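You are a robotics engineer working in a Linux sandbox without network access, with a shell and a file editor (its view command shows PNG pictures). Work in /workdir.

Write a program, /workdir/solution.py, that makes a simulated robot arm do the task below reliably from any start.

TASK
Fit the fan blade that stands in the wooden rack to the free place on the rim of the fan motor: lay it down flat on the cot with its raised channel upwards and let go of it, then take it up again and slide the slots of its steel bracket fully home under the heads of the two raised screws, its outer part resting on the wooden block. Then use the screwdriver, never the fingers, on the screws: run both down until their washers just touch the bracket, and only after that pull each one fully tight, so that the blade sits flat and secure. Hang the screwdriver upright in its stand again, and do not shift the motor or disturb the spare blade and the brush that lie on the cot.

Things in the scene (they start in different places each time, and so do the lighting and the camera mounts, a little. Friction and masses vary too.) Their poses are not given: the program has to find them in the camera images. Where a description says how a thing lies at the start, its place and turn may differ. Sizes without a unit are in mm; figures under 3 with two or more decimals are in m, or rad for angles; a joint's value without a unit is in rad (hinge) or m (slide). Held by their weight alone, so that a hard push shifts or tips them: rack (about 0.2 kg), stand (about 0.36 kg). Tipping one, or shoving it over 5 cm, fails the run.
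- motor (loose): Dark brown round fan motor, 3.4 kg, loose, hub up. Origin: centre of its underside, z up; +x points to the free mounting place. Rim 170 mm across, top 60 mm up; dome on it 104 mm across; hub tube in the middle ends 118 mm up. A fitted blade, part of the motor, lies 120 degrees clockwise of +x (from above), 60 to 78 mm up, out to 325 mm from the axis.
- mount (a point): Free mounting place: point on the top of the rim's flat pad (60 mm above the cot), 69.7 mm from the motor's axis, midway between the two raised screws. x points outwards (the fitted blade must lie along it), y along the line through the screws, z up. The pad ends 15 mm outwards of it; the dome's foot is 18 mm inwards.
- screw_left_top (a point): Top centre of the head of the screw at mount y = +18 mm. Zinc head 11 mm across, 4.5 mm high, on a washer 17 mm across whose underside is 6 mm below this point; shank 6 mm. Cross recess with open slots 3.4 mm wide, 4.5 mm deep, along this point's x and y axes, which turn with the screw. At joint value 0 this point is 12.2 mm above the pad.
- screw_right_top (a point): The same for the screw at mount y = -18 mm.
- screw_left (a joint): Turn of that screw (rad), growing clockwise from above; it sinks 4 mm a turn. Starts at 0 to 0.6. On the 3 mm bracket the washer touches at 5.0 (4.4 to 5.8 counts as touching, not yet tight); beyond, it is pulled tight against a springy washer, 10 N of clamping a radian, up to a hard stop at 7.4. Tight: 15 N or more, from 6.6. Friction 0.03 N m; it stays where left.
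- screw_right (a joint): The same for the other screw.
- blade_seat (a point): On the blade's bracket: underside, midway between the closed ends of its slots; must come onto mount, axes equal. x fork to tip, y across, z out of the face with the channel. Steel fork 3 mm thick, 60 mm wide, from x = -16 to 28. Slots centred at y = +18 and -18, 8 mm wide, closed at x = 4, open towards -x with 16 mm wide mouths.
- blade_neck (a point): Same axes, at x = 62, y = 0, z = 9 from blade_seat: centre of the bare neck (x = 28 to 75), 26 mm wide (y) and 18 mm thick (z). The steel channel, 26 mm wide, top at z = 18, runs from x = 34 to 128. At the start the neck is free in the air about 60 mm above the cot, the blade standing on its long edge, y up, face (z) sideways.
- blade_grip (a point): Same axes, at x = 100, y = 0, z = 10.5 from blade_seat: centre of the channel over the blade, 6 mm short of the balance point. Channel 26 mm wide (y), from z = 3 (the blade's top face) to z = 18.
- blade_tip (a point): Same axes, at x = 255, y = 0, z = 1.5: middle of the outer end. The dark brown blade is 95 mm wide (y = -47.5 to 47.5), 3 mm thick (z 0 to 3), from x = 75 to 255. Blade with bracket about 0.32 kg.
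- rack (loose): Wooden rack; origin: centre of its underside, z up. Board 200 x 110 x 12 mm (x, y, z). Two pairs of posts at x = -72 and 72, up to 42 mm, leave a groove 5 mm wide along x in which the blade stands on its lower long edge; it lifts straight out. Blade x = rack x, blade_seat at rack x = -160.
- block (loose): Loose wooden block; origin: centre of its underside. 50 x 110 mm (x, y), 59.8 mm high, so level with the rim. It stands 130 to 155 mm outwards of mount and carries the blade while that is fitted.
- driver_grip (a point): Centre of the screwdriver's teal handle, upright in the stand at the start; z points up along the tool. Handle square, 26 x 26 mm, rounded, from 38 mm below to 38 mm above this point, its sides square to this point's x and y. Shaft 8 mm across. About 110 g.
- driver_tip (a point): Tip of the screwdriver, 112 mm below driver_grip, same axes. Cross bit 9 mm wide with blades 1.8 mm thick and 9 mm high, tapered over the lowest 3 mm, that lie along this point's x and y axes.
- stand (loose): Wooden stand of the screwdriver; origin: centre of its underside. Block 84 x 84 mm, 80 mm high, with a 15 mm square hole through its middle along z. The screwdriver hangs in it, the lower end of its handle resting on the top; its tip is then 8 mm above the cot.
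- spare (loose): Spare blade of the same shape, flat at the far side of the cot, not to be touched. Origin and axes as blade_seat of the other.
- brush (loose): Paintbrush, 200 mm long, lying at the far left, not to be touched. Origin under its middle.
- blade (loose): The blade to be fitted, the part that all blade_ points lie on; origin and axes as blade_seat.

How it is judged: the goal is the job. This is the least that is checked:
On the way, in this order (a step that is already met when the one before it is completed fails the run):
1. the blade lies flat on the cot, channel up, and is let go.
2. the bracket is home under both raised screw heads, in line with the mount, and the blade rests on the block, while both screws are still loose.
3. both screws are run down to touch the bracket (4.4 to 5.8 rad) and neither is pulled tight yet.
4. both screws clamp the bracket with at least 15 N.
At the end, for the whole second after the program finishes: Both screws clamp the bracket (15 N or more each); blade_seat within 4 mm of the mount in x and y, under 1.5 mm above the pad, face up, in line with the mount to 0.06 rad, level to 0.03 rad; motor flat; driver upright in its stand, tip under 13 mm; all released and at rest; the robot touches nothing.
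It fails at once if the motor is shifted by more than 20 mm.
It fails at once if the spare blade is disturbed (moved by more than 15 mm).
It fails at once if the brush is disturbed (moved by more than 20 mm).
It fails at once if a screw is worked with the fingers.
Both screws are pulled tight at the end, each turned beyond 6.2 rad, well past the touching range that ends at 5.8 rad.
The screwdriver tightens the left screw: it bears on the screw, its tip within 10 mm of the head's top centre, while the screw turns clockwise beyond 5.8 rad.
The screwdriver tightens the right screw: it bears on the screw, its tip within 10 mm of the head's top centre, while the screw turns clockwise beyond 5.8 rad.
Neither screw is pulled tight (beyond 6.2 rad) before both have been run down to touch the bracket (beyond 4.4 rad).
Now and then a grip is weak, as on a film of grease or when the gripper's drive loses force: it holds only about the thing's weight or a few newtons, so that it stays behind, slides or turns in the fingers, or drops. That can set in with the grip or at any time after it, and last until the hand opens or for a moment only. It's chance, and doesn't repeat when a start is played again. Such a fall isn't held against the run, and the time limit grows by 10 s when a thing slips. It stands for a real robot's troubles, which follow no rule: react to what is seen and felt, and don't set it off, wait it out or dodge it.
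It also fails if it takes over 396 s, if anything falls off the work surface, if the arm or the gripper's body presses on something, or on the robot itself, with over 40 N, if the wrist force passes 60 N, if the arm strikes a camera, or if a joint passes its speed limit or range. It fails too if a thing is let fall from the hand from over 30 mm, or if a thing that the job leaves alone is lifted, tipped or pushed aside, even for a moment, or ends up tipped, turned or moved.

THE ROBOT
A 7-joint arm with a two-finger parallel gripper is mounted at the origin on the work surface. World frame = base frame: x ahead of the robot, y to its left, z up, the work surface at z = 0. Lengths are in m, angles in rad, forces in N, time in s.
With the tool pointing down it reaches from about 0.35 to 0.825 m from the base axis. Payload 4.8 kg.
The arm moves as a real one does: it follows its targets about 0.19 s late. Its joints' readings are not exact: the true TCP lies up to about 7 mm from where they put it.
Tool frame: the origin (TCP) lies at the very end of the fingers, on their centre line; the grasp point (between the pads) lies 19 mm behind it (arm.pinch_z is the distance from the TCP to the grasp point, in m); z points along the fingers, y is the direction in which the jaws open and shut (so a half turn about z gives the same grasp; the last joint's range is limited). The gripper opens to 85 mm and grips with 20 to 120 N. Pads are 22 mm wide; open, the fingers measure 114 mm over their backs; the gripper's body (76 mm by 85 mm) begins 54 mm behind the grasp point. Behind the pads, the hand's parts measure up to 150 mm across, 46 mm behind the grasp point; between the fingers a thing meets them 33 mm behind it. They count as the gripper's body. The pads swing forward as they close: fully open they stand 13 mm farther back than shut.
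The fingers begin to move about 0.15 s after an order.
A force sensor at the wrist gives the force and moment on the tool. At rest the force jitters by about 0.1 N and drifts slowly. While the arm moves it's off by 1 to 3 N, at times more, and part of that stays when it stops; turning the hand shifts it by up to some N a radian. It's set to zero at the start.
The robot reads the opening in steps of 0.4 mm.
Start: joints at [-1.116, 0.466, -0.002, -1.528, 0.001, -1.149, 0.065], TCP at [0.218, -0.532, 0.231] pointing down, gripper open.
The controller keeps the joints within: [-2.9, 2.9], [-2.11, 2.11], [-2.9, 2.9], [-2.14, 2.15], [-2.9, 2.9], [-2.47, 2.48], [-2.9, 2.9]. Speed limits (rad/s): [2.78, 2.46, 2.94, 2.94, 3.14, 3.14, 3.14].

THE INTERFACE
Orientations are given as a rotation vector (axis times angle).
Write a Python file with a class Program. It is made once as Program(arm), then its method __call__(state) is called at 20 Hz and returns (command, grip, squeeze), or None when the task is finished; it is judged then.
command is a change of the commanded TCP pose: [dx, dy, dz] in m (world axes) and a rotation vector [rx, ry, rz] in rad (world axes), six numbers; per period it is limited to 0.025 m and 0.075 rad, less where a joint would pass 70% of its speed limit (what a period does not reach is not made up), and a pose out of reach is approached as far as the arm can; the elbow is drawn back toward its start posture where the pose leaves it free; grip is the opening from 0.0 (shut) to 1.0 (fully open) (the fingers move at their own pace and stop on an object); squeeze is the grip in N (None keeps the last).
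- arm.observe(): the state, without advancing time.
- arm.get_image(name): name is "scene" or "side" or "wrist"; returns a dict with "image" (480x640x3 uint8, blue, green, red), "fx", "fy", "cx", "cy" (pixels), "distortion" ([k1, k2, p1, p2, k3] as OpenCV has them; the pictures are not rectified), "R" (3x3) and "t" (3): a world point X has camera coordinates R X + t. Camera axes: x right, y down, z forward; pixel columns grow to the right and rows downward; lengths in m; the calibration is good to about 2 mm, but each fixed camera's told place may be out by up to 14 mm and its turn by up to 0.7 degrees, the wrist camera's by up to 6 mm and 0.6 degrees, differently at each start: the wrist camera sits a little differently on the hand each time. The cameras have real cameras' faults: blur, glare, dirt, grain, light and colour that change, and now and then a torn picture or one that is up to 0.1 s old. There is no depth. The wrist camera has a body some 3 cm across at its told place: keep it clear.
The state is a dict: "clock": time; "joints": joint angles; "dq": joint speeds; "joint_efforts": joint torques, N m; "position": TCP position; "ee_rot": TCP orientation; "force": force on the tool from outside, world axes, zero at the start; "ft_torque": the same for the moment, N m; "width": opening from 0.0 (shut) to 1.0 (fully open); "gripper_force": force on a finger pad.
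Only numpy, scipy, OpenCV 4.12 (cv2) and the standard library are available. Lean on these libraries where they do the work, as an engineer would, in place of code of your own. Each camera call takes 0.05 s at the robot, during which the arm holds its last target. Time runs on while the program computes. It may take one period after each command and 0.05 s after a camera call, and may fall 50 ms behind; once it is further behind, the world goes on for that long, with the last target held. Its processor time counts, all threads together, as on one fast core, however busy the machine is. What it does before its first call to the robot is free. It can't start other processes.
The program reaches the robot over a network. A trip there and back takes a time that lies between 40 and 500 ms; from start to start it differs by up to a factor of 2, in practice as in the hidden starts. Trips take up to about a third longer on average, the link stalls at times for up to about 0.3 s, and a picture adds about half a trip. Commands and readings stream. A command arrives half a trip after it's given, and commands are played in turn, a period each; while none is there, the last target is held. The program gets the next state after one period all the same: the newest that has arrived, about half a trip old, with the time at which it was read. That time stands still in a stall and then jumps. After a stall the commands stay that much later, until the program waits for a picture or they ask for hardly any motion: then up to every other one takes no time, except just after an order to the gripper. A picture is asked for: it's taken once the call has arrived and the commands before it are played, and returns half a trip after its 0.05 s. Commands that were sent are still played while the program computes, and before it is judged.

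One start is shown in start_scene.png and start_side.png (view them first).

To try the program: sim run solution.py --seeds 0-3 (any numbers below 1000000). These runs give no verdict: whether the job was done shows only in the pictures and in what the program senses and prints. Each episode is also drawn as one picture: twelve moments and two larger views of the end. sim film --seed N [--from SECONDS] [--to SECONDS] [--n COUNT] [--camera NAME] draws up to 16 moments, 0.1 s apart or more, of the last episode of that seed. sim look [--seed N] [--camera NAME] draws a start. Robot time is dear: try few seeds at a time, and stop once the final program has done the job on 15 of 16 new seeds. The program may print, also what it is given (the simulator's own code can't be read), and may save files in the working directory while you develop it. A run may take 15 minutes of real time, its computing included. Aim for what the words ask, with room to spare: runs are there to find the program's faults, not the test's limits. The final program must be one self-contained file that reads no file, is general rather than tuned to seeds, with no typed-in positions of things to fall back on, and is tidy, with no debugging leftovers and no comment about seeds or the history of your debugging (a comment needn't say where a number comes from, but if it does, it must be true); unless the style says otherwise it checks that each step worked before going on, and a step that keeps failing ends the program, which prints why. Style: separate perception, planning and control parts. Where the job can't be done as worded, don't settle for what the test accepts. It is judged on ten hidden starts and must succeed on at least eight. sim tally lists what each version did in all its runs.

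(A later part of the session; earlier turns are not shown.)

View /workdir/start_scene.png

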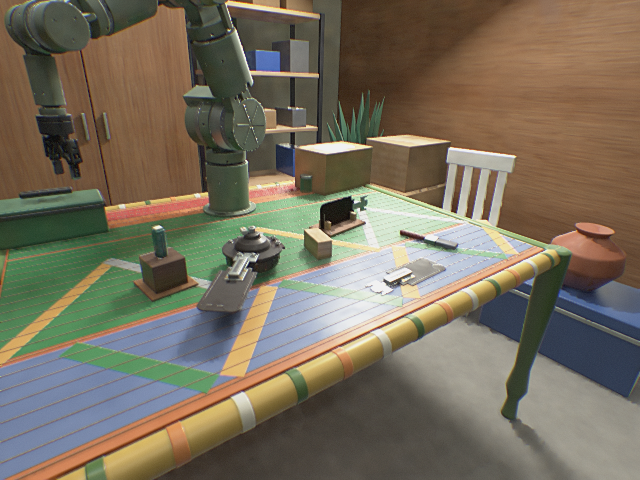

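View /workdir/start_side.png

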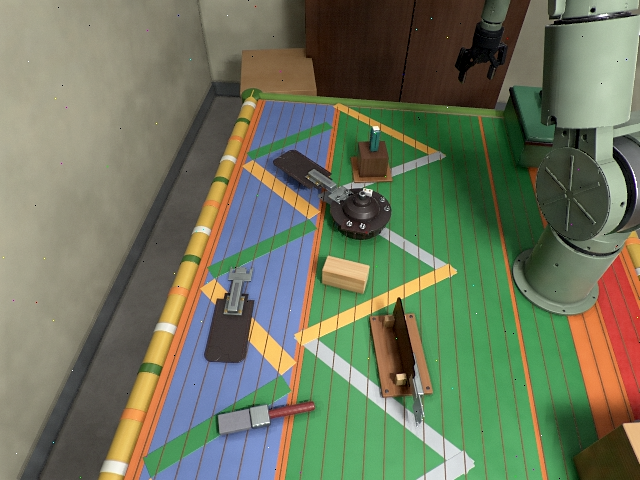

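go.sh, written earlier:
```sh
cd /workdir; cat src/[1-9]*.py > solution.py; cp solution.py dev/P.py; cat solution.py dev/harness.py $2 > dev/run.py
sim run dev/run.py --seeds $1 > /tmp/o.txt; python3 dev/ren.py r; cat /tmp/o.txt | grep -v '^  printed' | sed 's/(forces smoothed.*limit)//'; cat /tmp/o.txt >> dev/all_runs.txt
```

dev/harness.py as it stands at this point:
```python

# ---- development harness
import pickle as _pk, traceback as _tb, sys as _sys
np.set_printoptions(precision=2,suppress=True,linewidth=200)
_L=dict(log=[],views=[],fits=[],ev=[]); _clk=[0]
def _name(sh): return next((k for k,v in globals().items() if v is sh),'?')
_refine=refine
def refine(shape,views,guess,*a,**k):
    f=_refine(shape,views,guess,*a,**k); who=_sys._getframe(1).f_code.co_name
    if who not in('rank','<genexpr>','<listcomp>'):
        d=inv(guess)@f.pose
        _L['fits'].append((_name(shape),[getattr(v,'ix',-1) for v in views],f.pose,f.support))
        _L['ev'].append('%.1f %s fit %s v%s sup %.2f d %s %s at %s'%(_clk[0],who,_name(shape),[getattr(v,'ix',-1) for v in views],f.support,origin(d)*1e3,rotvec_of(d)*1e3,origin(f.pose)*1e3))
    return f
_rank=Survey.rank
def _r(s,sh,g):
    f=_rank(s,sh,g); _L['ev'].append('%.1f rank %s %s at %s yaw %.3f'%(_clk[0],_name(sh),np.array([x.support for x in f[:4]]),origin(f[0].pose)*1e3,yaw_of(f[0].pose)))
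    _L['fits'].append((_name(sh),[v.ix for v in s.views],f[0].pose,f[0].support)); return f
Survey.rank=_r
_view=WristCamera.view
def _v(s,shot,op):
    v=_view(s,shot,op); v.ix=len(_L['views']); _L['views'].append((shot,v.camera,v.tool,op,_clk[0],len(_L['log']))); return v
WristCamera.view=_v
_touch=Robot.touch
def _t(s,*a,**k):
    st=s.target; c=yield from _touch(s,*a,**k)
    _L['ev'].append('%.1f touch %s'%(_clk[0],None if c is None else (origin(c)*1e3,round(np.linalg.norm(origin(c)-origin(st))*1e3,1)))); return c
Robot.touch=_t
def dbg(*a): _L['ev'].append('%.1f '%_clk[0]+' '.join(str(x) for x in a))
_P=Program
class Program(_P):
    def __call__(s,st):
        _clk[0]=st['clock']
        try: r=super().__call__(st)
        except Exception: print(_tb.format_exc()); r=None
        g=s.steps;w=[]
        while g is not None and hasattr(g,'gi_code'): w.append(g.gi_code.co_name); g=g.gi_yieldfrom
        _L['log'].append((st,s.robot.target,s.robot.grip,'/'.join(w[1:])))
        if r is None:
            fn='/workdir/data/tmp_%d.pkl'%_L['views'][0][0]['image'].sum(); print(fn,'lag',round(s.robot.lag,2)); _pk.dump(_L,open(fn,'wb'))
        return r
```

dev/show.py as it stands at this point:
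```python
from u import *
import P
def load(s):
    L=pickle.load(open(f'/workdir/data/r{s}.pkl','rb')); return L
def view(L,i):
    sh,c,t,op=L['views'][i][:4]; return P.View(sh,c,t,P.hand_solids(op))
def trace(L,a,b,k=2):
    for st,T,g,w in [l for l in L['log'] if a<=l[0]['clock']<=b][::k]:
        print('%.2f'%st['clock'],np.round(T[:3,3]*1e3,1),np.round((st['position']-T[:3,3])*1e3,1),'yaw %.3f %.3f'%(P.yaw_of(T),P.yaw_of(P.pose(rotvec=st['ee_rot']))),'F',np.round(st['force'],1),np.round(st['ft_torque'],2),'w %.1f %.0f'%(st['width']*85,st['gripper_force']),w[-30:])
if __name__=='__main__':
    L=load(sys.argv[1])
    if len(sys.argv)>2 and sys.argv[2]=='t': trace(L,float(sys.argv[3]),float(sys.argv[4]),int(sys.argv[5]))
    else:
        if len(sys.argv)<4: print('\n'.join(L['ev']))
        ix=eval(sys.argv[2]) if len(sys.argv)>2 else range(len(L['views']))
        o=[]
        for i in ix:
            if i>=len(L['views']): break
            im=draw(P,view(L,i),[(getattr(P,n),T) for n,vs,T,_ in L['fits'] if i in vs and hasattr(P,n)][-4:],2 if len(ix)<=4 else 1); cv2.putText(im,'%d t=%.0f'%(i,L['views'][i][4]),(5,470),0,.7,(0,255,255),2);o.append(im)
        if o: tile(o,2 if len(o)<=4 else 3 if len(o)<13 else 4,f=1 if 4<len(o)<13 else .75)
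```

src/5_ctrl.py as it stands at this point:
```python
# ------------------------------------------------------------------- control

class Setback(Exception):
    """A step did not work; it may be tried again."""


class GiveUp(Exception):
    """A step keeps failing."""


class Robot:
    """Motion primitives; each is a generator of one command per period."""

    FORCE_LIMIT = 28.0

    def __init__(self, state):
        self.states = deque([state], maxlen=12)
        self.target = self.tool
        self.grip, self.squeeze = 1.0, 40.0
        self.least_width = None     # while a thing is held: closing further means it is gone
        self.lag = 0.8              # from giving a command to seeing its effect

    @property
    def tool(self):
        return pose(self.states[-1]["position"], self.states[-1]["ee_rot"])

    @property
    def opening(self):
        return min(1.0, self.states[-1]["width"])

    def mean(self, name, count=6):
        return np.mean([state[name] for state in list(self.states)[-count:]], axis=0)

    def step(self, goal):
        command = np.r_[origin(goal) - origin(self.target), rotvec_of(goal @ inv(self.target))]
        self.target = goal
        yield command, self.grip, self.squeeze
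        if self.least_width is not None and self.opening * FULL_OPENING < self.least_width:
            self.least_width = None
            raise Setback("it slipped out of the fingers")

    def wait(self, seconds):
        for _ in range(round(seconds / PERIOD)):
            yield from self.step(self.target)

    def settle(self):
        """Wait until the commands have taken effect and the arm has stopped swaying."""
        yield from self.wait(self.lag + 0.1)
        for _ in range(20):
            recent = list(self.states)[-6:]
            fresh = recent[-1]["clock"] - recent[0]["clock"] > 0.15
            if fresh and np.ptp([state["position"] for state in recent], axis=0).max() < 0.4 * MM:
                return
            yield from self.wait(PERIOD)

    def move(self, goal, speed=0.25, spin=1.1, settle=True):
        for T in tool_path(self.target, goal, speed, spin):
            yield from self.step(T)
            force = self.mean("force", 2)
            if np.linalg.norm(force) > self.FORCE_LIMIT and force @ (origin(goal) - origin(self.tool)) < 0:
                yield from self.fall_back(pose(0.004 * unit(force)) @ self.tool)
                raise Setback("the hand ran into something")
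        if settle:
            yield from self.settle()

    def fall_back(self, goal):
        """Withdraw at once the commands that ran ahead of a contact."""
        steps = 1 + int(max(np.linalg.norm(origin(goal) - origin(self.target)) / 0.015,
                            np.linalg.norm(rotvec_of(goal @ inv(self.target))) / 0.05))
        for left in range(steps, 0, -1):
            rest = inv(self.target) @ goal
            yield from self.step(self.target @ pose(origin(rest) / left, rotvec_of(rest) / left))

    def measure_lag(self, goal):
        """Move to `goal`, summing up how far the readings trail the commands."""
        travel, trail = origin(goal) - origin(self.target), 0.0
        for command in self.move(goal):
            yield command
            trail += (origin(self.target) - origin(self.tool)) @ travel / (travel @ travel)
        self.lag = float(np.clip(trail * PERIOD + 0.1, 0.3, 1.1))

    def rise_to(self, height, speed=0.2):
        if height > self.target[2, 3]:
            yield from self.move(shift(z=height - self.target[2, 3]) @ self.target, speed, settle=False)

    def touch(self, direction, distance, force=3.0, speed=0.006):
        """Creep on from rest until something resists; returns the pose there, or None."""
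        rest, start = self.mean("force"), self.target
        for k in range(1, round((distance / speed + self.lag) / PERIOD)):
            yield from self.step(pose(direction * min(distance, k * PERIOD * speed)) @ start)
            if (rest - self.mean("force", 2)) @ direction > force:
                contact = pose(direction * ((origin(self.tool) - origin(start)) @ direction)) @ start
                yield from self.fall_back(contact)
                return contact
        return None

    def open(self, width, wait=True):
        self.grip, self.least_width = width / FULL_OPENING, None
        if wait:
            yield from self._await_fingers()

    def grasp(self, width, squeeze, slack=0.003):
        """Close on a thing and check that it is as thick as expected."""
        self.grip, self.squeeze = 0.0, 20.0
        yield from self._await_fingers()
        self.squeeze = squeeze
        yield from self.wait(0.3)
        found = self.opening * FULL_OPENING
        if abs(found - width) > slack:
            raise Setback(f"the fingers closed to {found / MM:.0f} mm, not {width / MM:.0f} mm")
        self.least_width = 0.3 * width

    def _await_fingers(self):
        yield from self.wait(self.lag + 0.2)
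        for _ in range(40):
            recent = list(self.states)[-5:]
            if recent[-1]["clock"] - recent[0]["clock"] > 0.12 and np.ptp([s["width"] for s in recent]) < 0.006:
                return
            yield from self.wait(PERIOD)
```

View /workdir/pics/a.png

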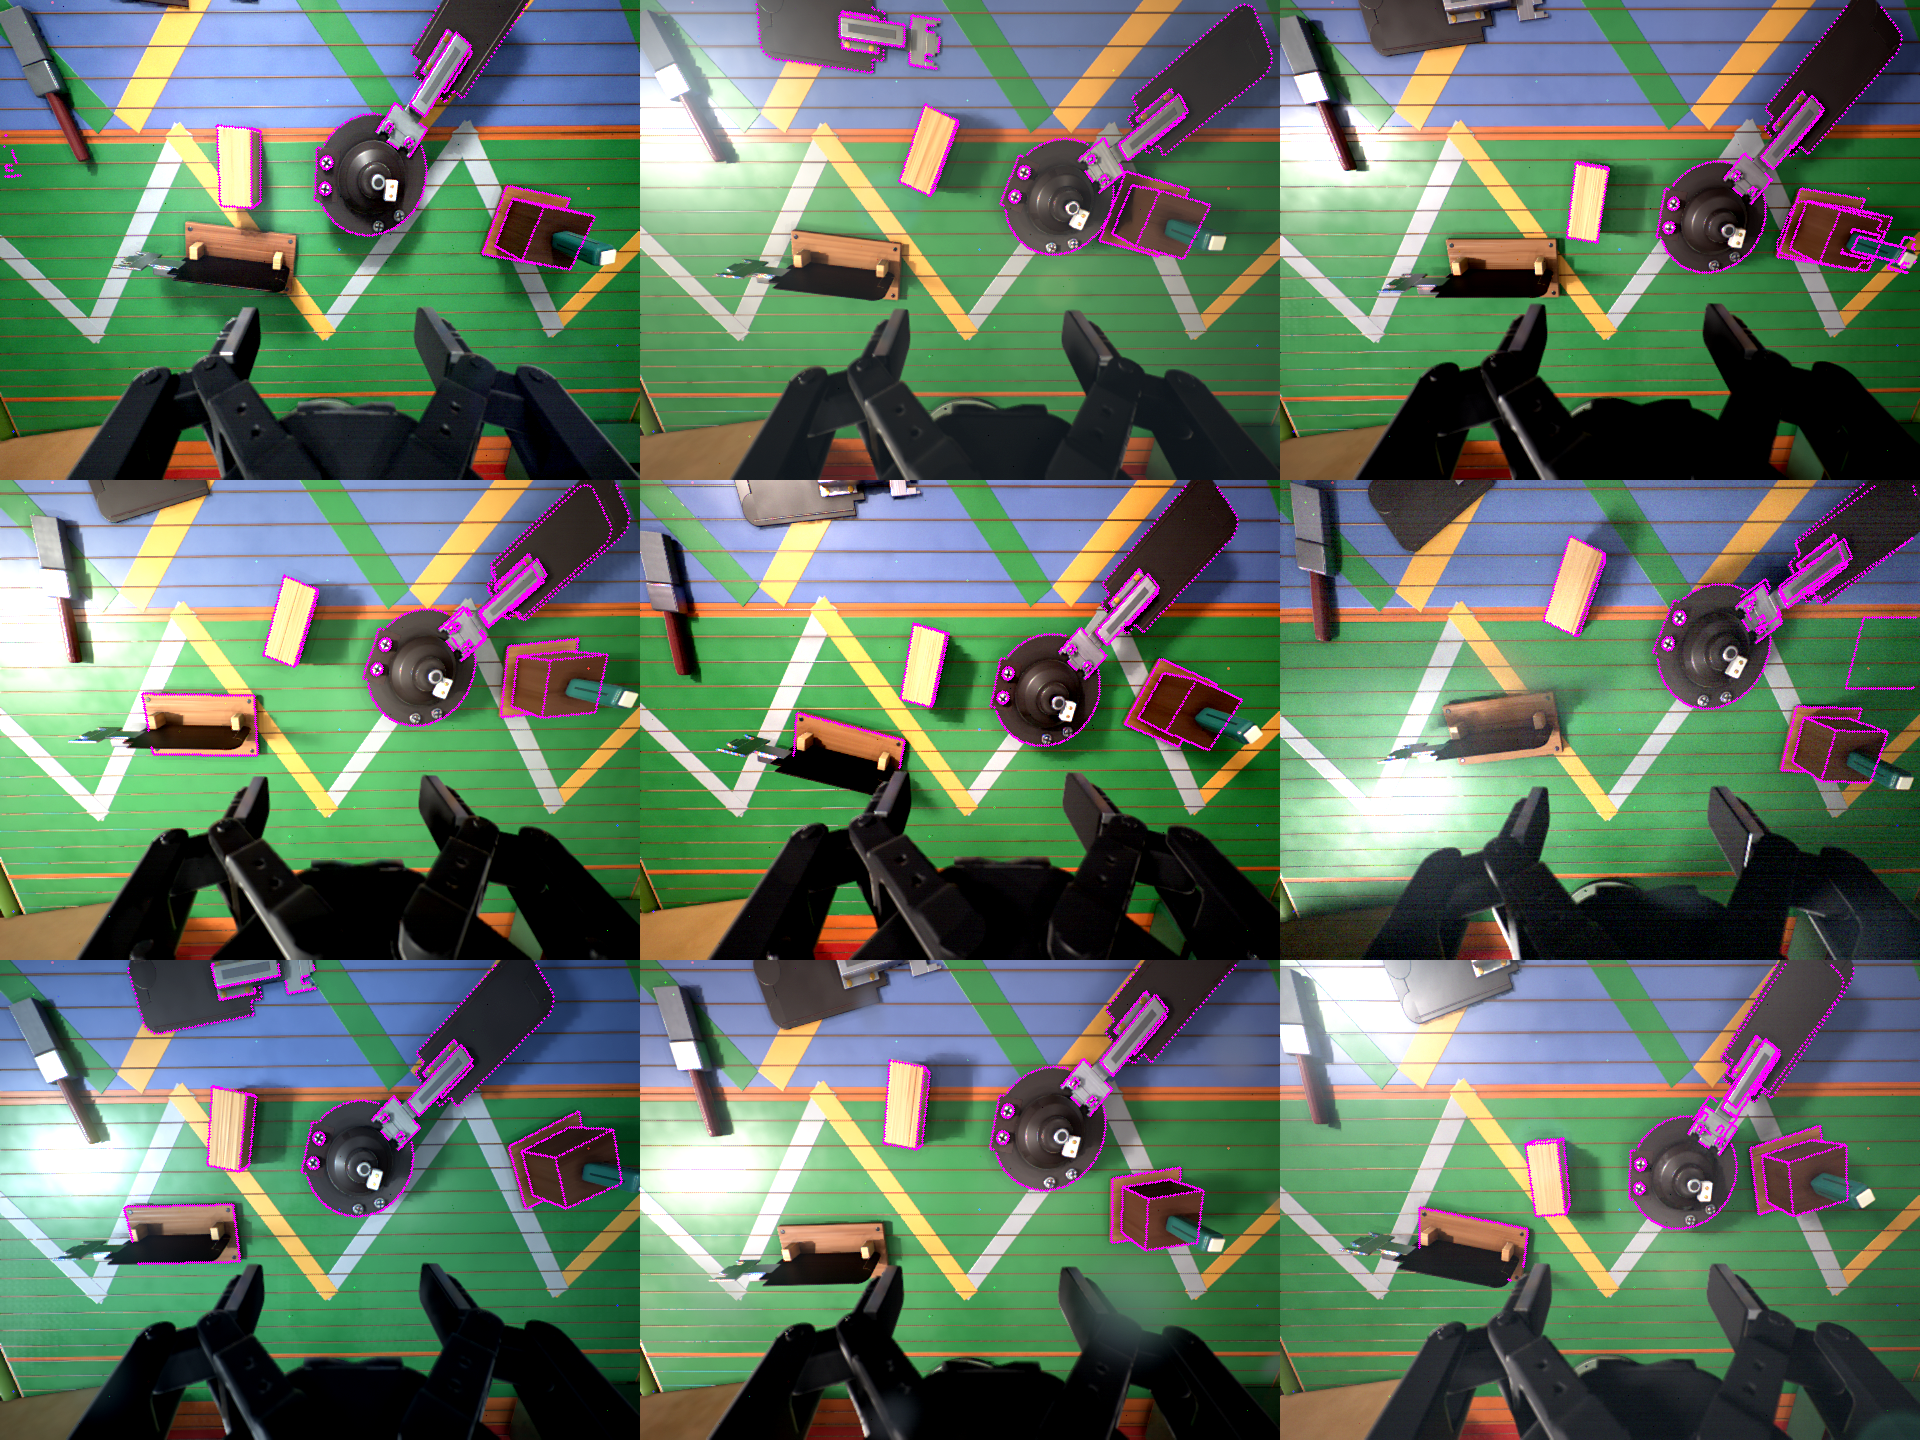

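```bash
cd /workdir; python3 - <<'E'
s=open('dev/harness.py').read()
s=s.replace("_L=dict(log=[],views=[],fits=[],ev=[]); _clk=[0]","""import time as _tm
_fn='/workdir/data/tmp_%d.pkl'%(_tm.time_ns()%10**12); _f=open(_fn,'wb'); print(_fn)
class _Lst:
    def __init__(s,k): s.k=k; s.n=0
    def __len__(s): return s.n
    def append(s,x): s.n+=1; _pk.dump((s.k,x),_f); _f.flush()
_L={k:_Lst(k) for k in ('log','views','fits','ev')}; _clk=[0]""")
a=s.index("            fn='/workdir"); b=s.index("        return r\n",a)
s=s[:a]+"            print('lag',round(s.robot.lag,2))\n"+s[b:]
s=s.replace("class Program(_P):\n","class Program(_P):\n    def __init__(s,arm): print(_fn); super().__init__(arm)\n").replace("; print(_fn)\nclass _Lst","\nclass _Lst")
open('dev/harness.py','w').write(s)
s=open('dev/show.py').read()
s=s.replace("    L=pickle.load(open(f'/workdir/data/r{s}.pkl','rb')); return L","""    L=dict(log=[],views=[],fits=[],ev=[]);f=open(f'/workdir/data/r{s}.pkl','rb')
    while 1:
        try: k,x=pickle.load(f);L[k].append(x)
        except Exception: return L""")
open('dev/show.py','w').write(s)
E
sim film --seed 3 --from 24 --to 54.7 --n 16 --camera side
```

View /workdir/pics/film_27_3.png

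```text
picture: /workdir/pics/part_1_3.png
```

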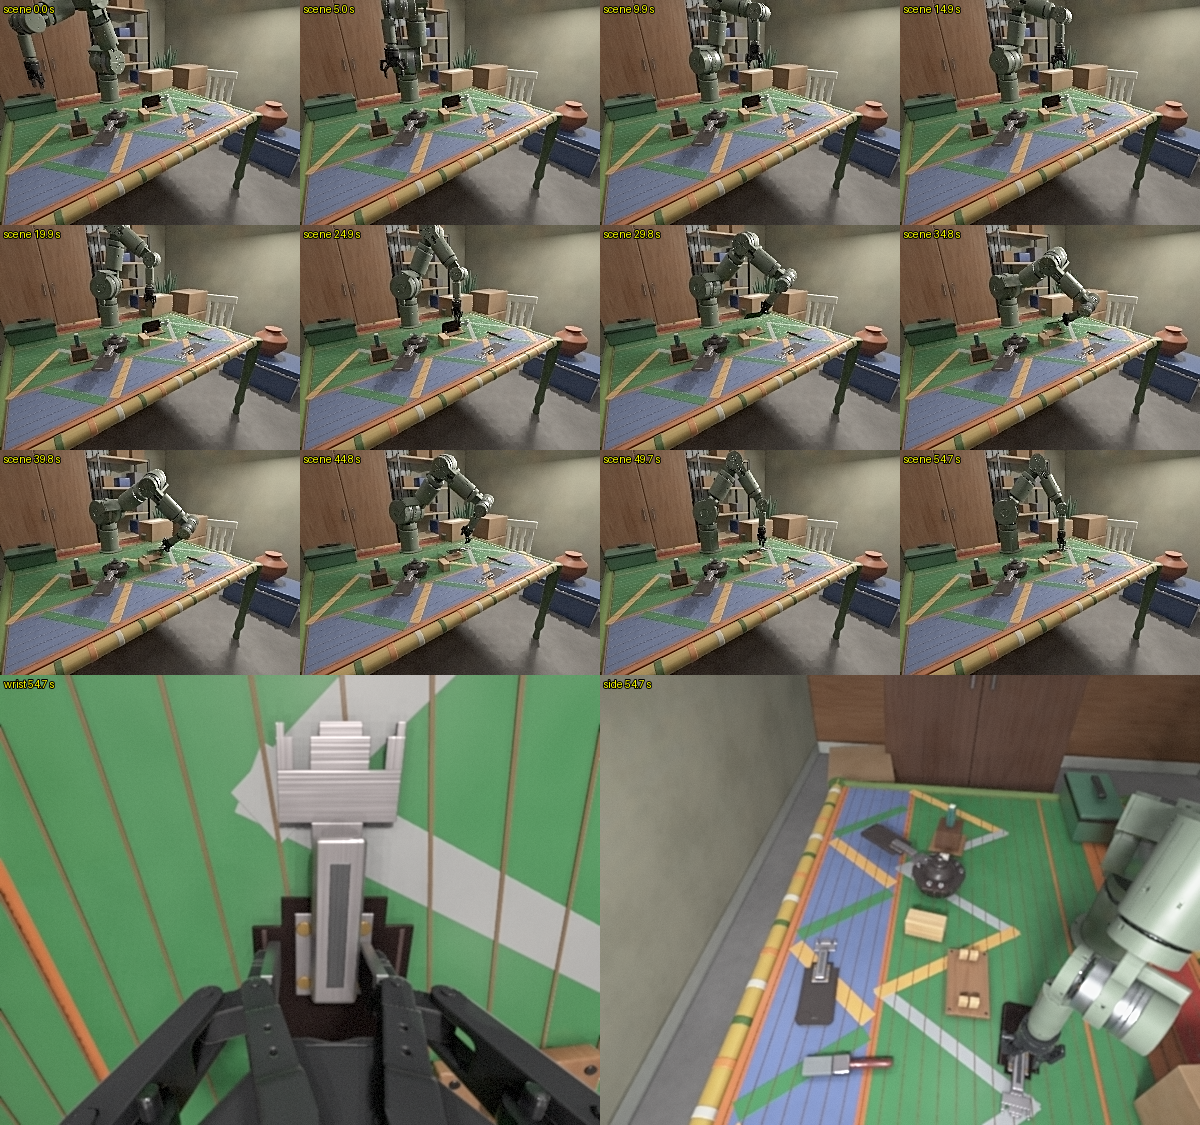

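```bash
cd /workdir; sed -i 's/force=3.0, speed=0.006/force=3.0, speed=0.0015/' src/5_ctrl.py; time bash dev/go.sh 3-3; cd dev; python3 show.py 3 'range(2,18)'
```

View /workdir/pics/a.png

```text
seed 3: stopped at 67.33 s: the force at the wrist passed 60 N (67.33 s, 2.77 s of it while the program computed)
  peaks : {'wrist_N': 68.76, 'joint_speed': 0.33}
    /workdir/data/tmp_45432199253.pkl
seed 3 drawn, picture: /workdir/pics/film_28_3.png
1 run
11.8 rank MOTOR [0.71 0.3  0.28] at [ 504.54 -165.28   -2.33] yaw 1.445
11.8 rank BLOCK [0.64 0.43 0.41] at [529.52  36.65  -0.76] yaw -1.739
11.8 rank STAND [0.64 0.31 0.29] at [ 477.21 -385.94   -1.47] yaw -0.147
11.8 rank LOADED_RACK [0.68 0.46 0.42 0.39] at [405.05 196.95  -1.93] yaw -1.571
21.8 lay_blade fit LOADED_RACK v[3, 4] sup 0.57 d [ 1.99 -0.46  0.16] [4.48 1.01 2.82] at [404.59 194.96  -1.77]
21.8 lay_blade fit BLADE v[3, 4] sup 0.71 d [ 0.37 -0.07  0.26] [41.53 -2.52 -0.1 ] at [405.1  354.53  57.83]
42.2 touch (array([291.62, 387.59,  35.24]), np.float64(12.1))
53.8 fit_blade fit BLADE v[7] sup 0.43 d [-1.42  4.12  0.8 ] [ 0.66  0.02 21.65] at [293.35 495.98   0.65]
56.8 fit_blade fit BLADE v[8] sup 0.48 d [ 0.15  0.56 -0.22] [ -0.24  -0.07 -15.68] at [293.89 495.75   0.43]
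65.8 touch (array([278.93, 392.84,  -0.39]), np.float64(8.8))

real	1m48.829s
user	0m0.073s
sys	0m0.044s
```

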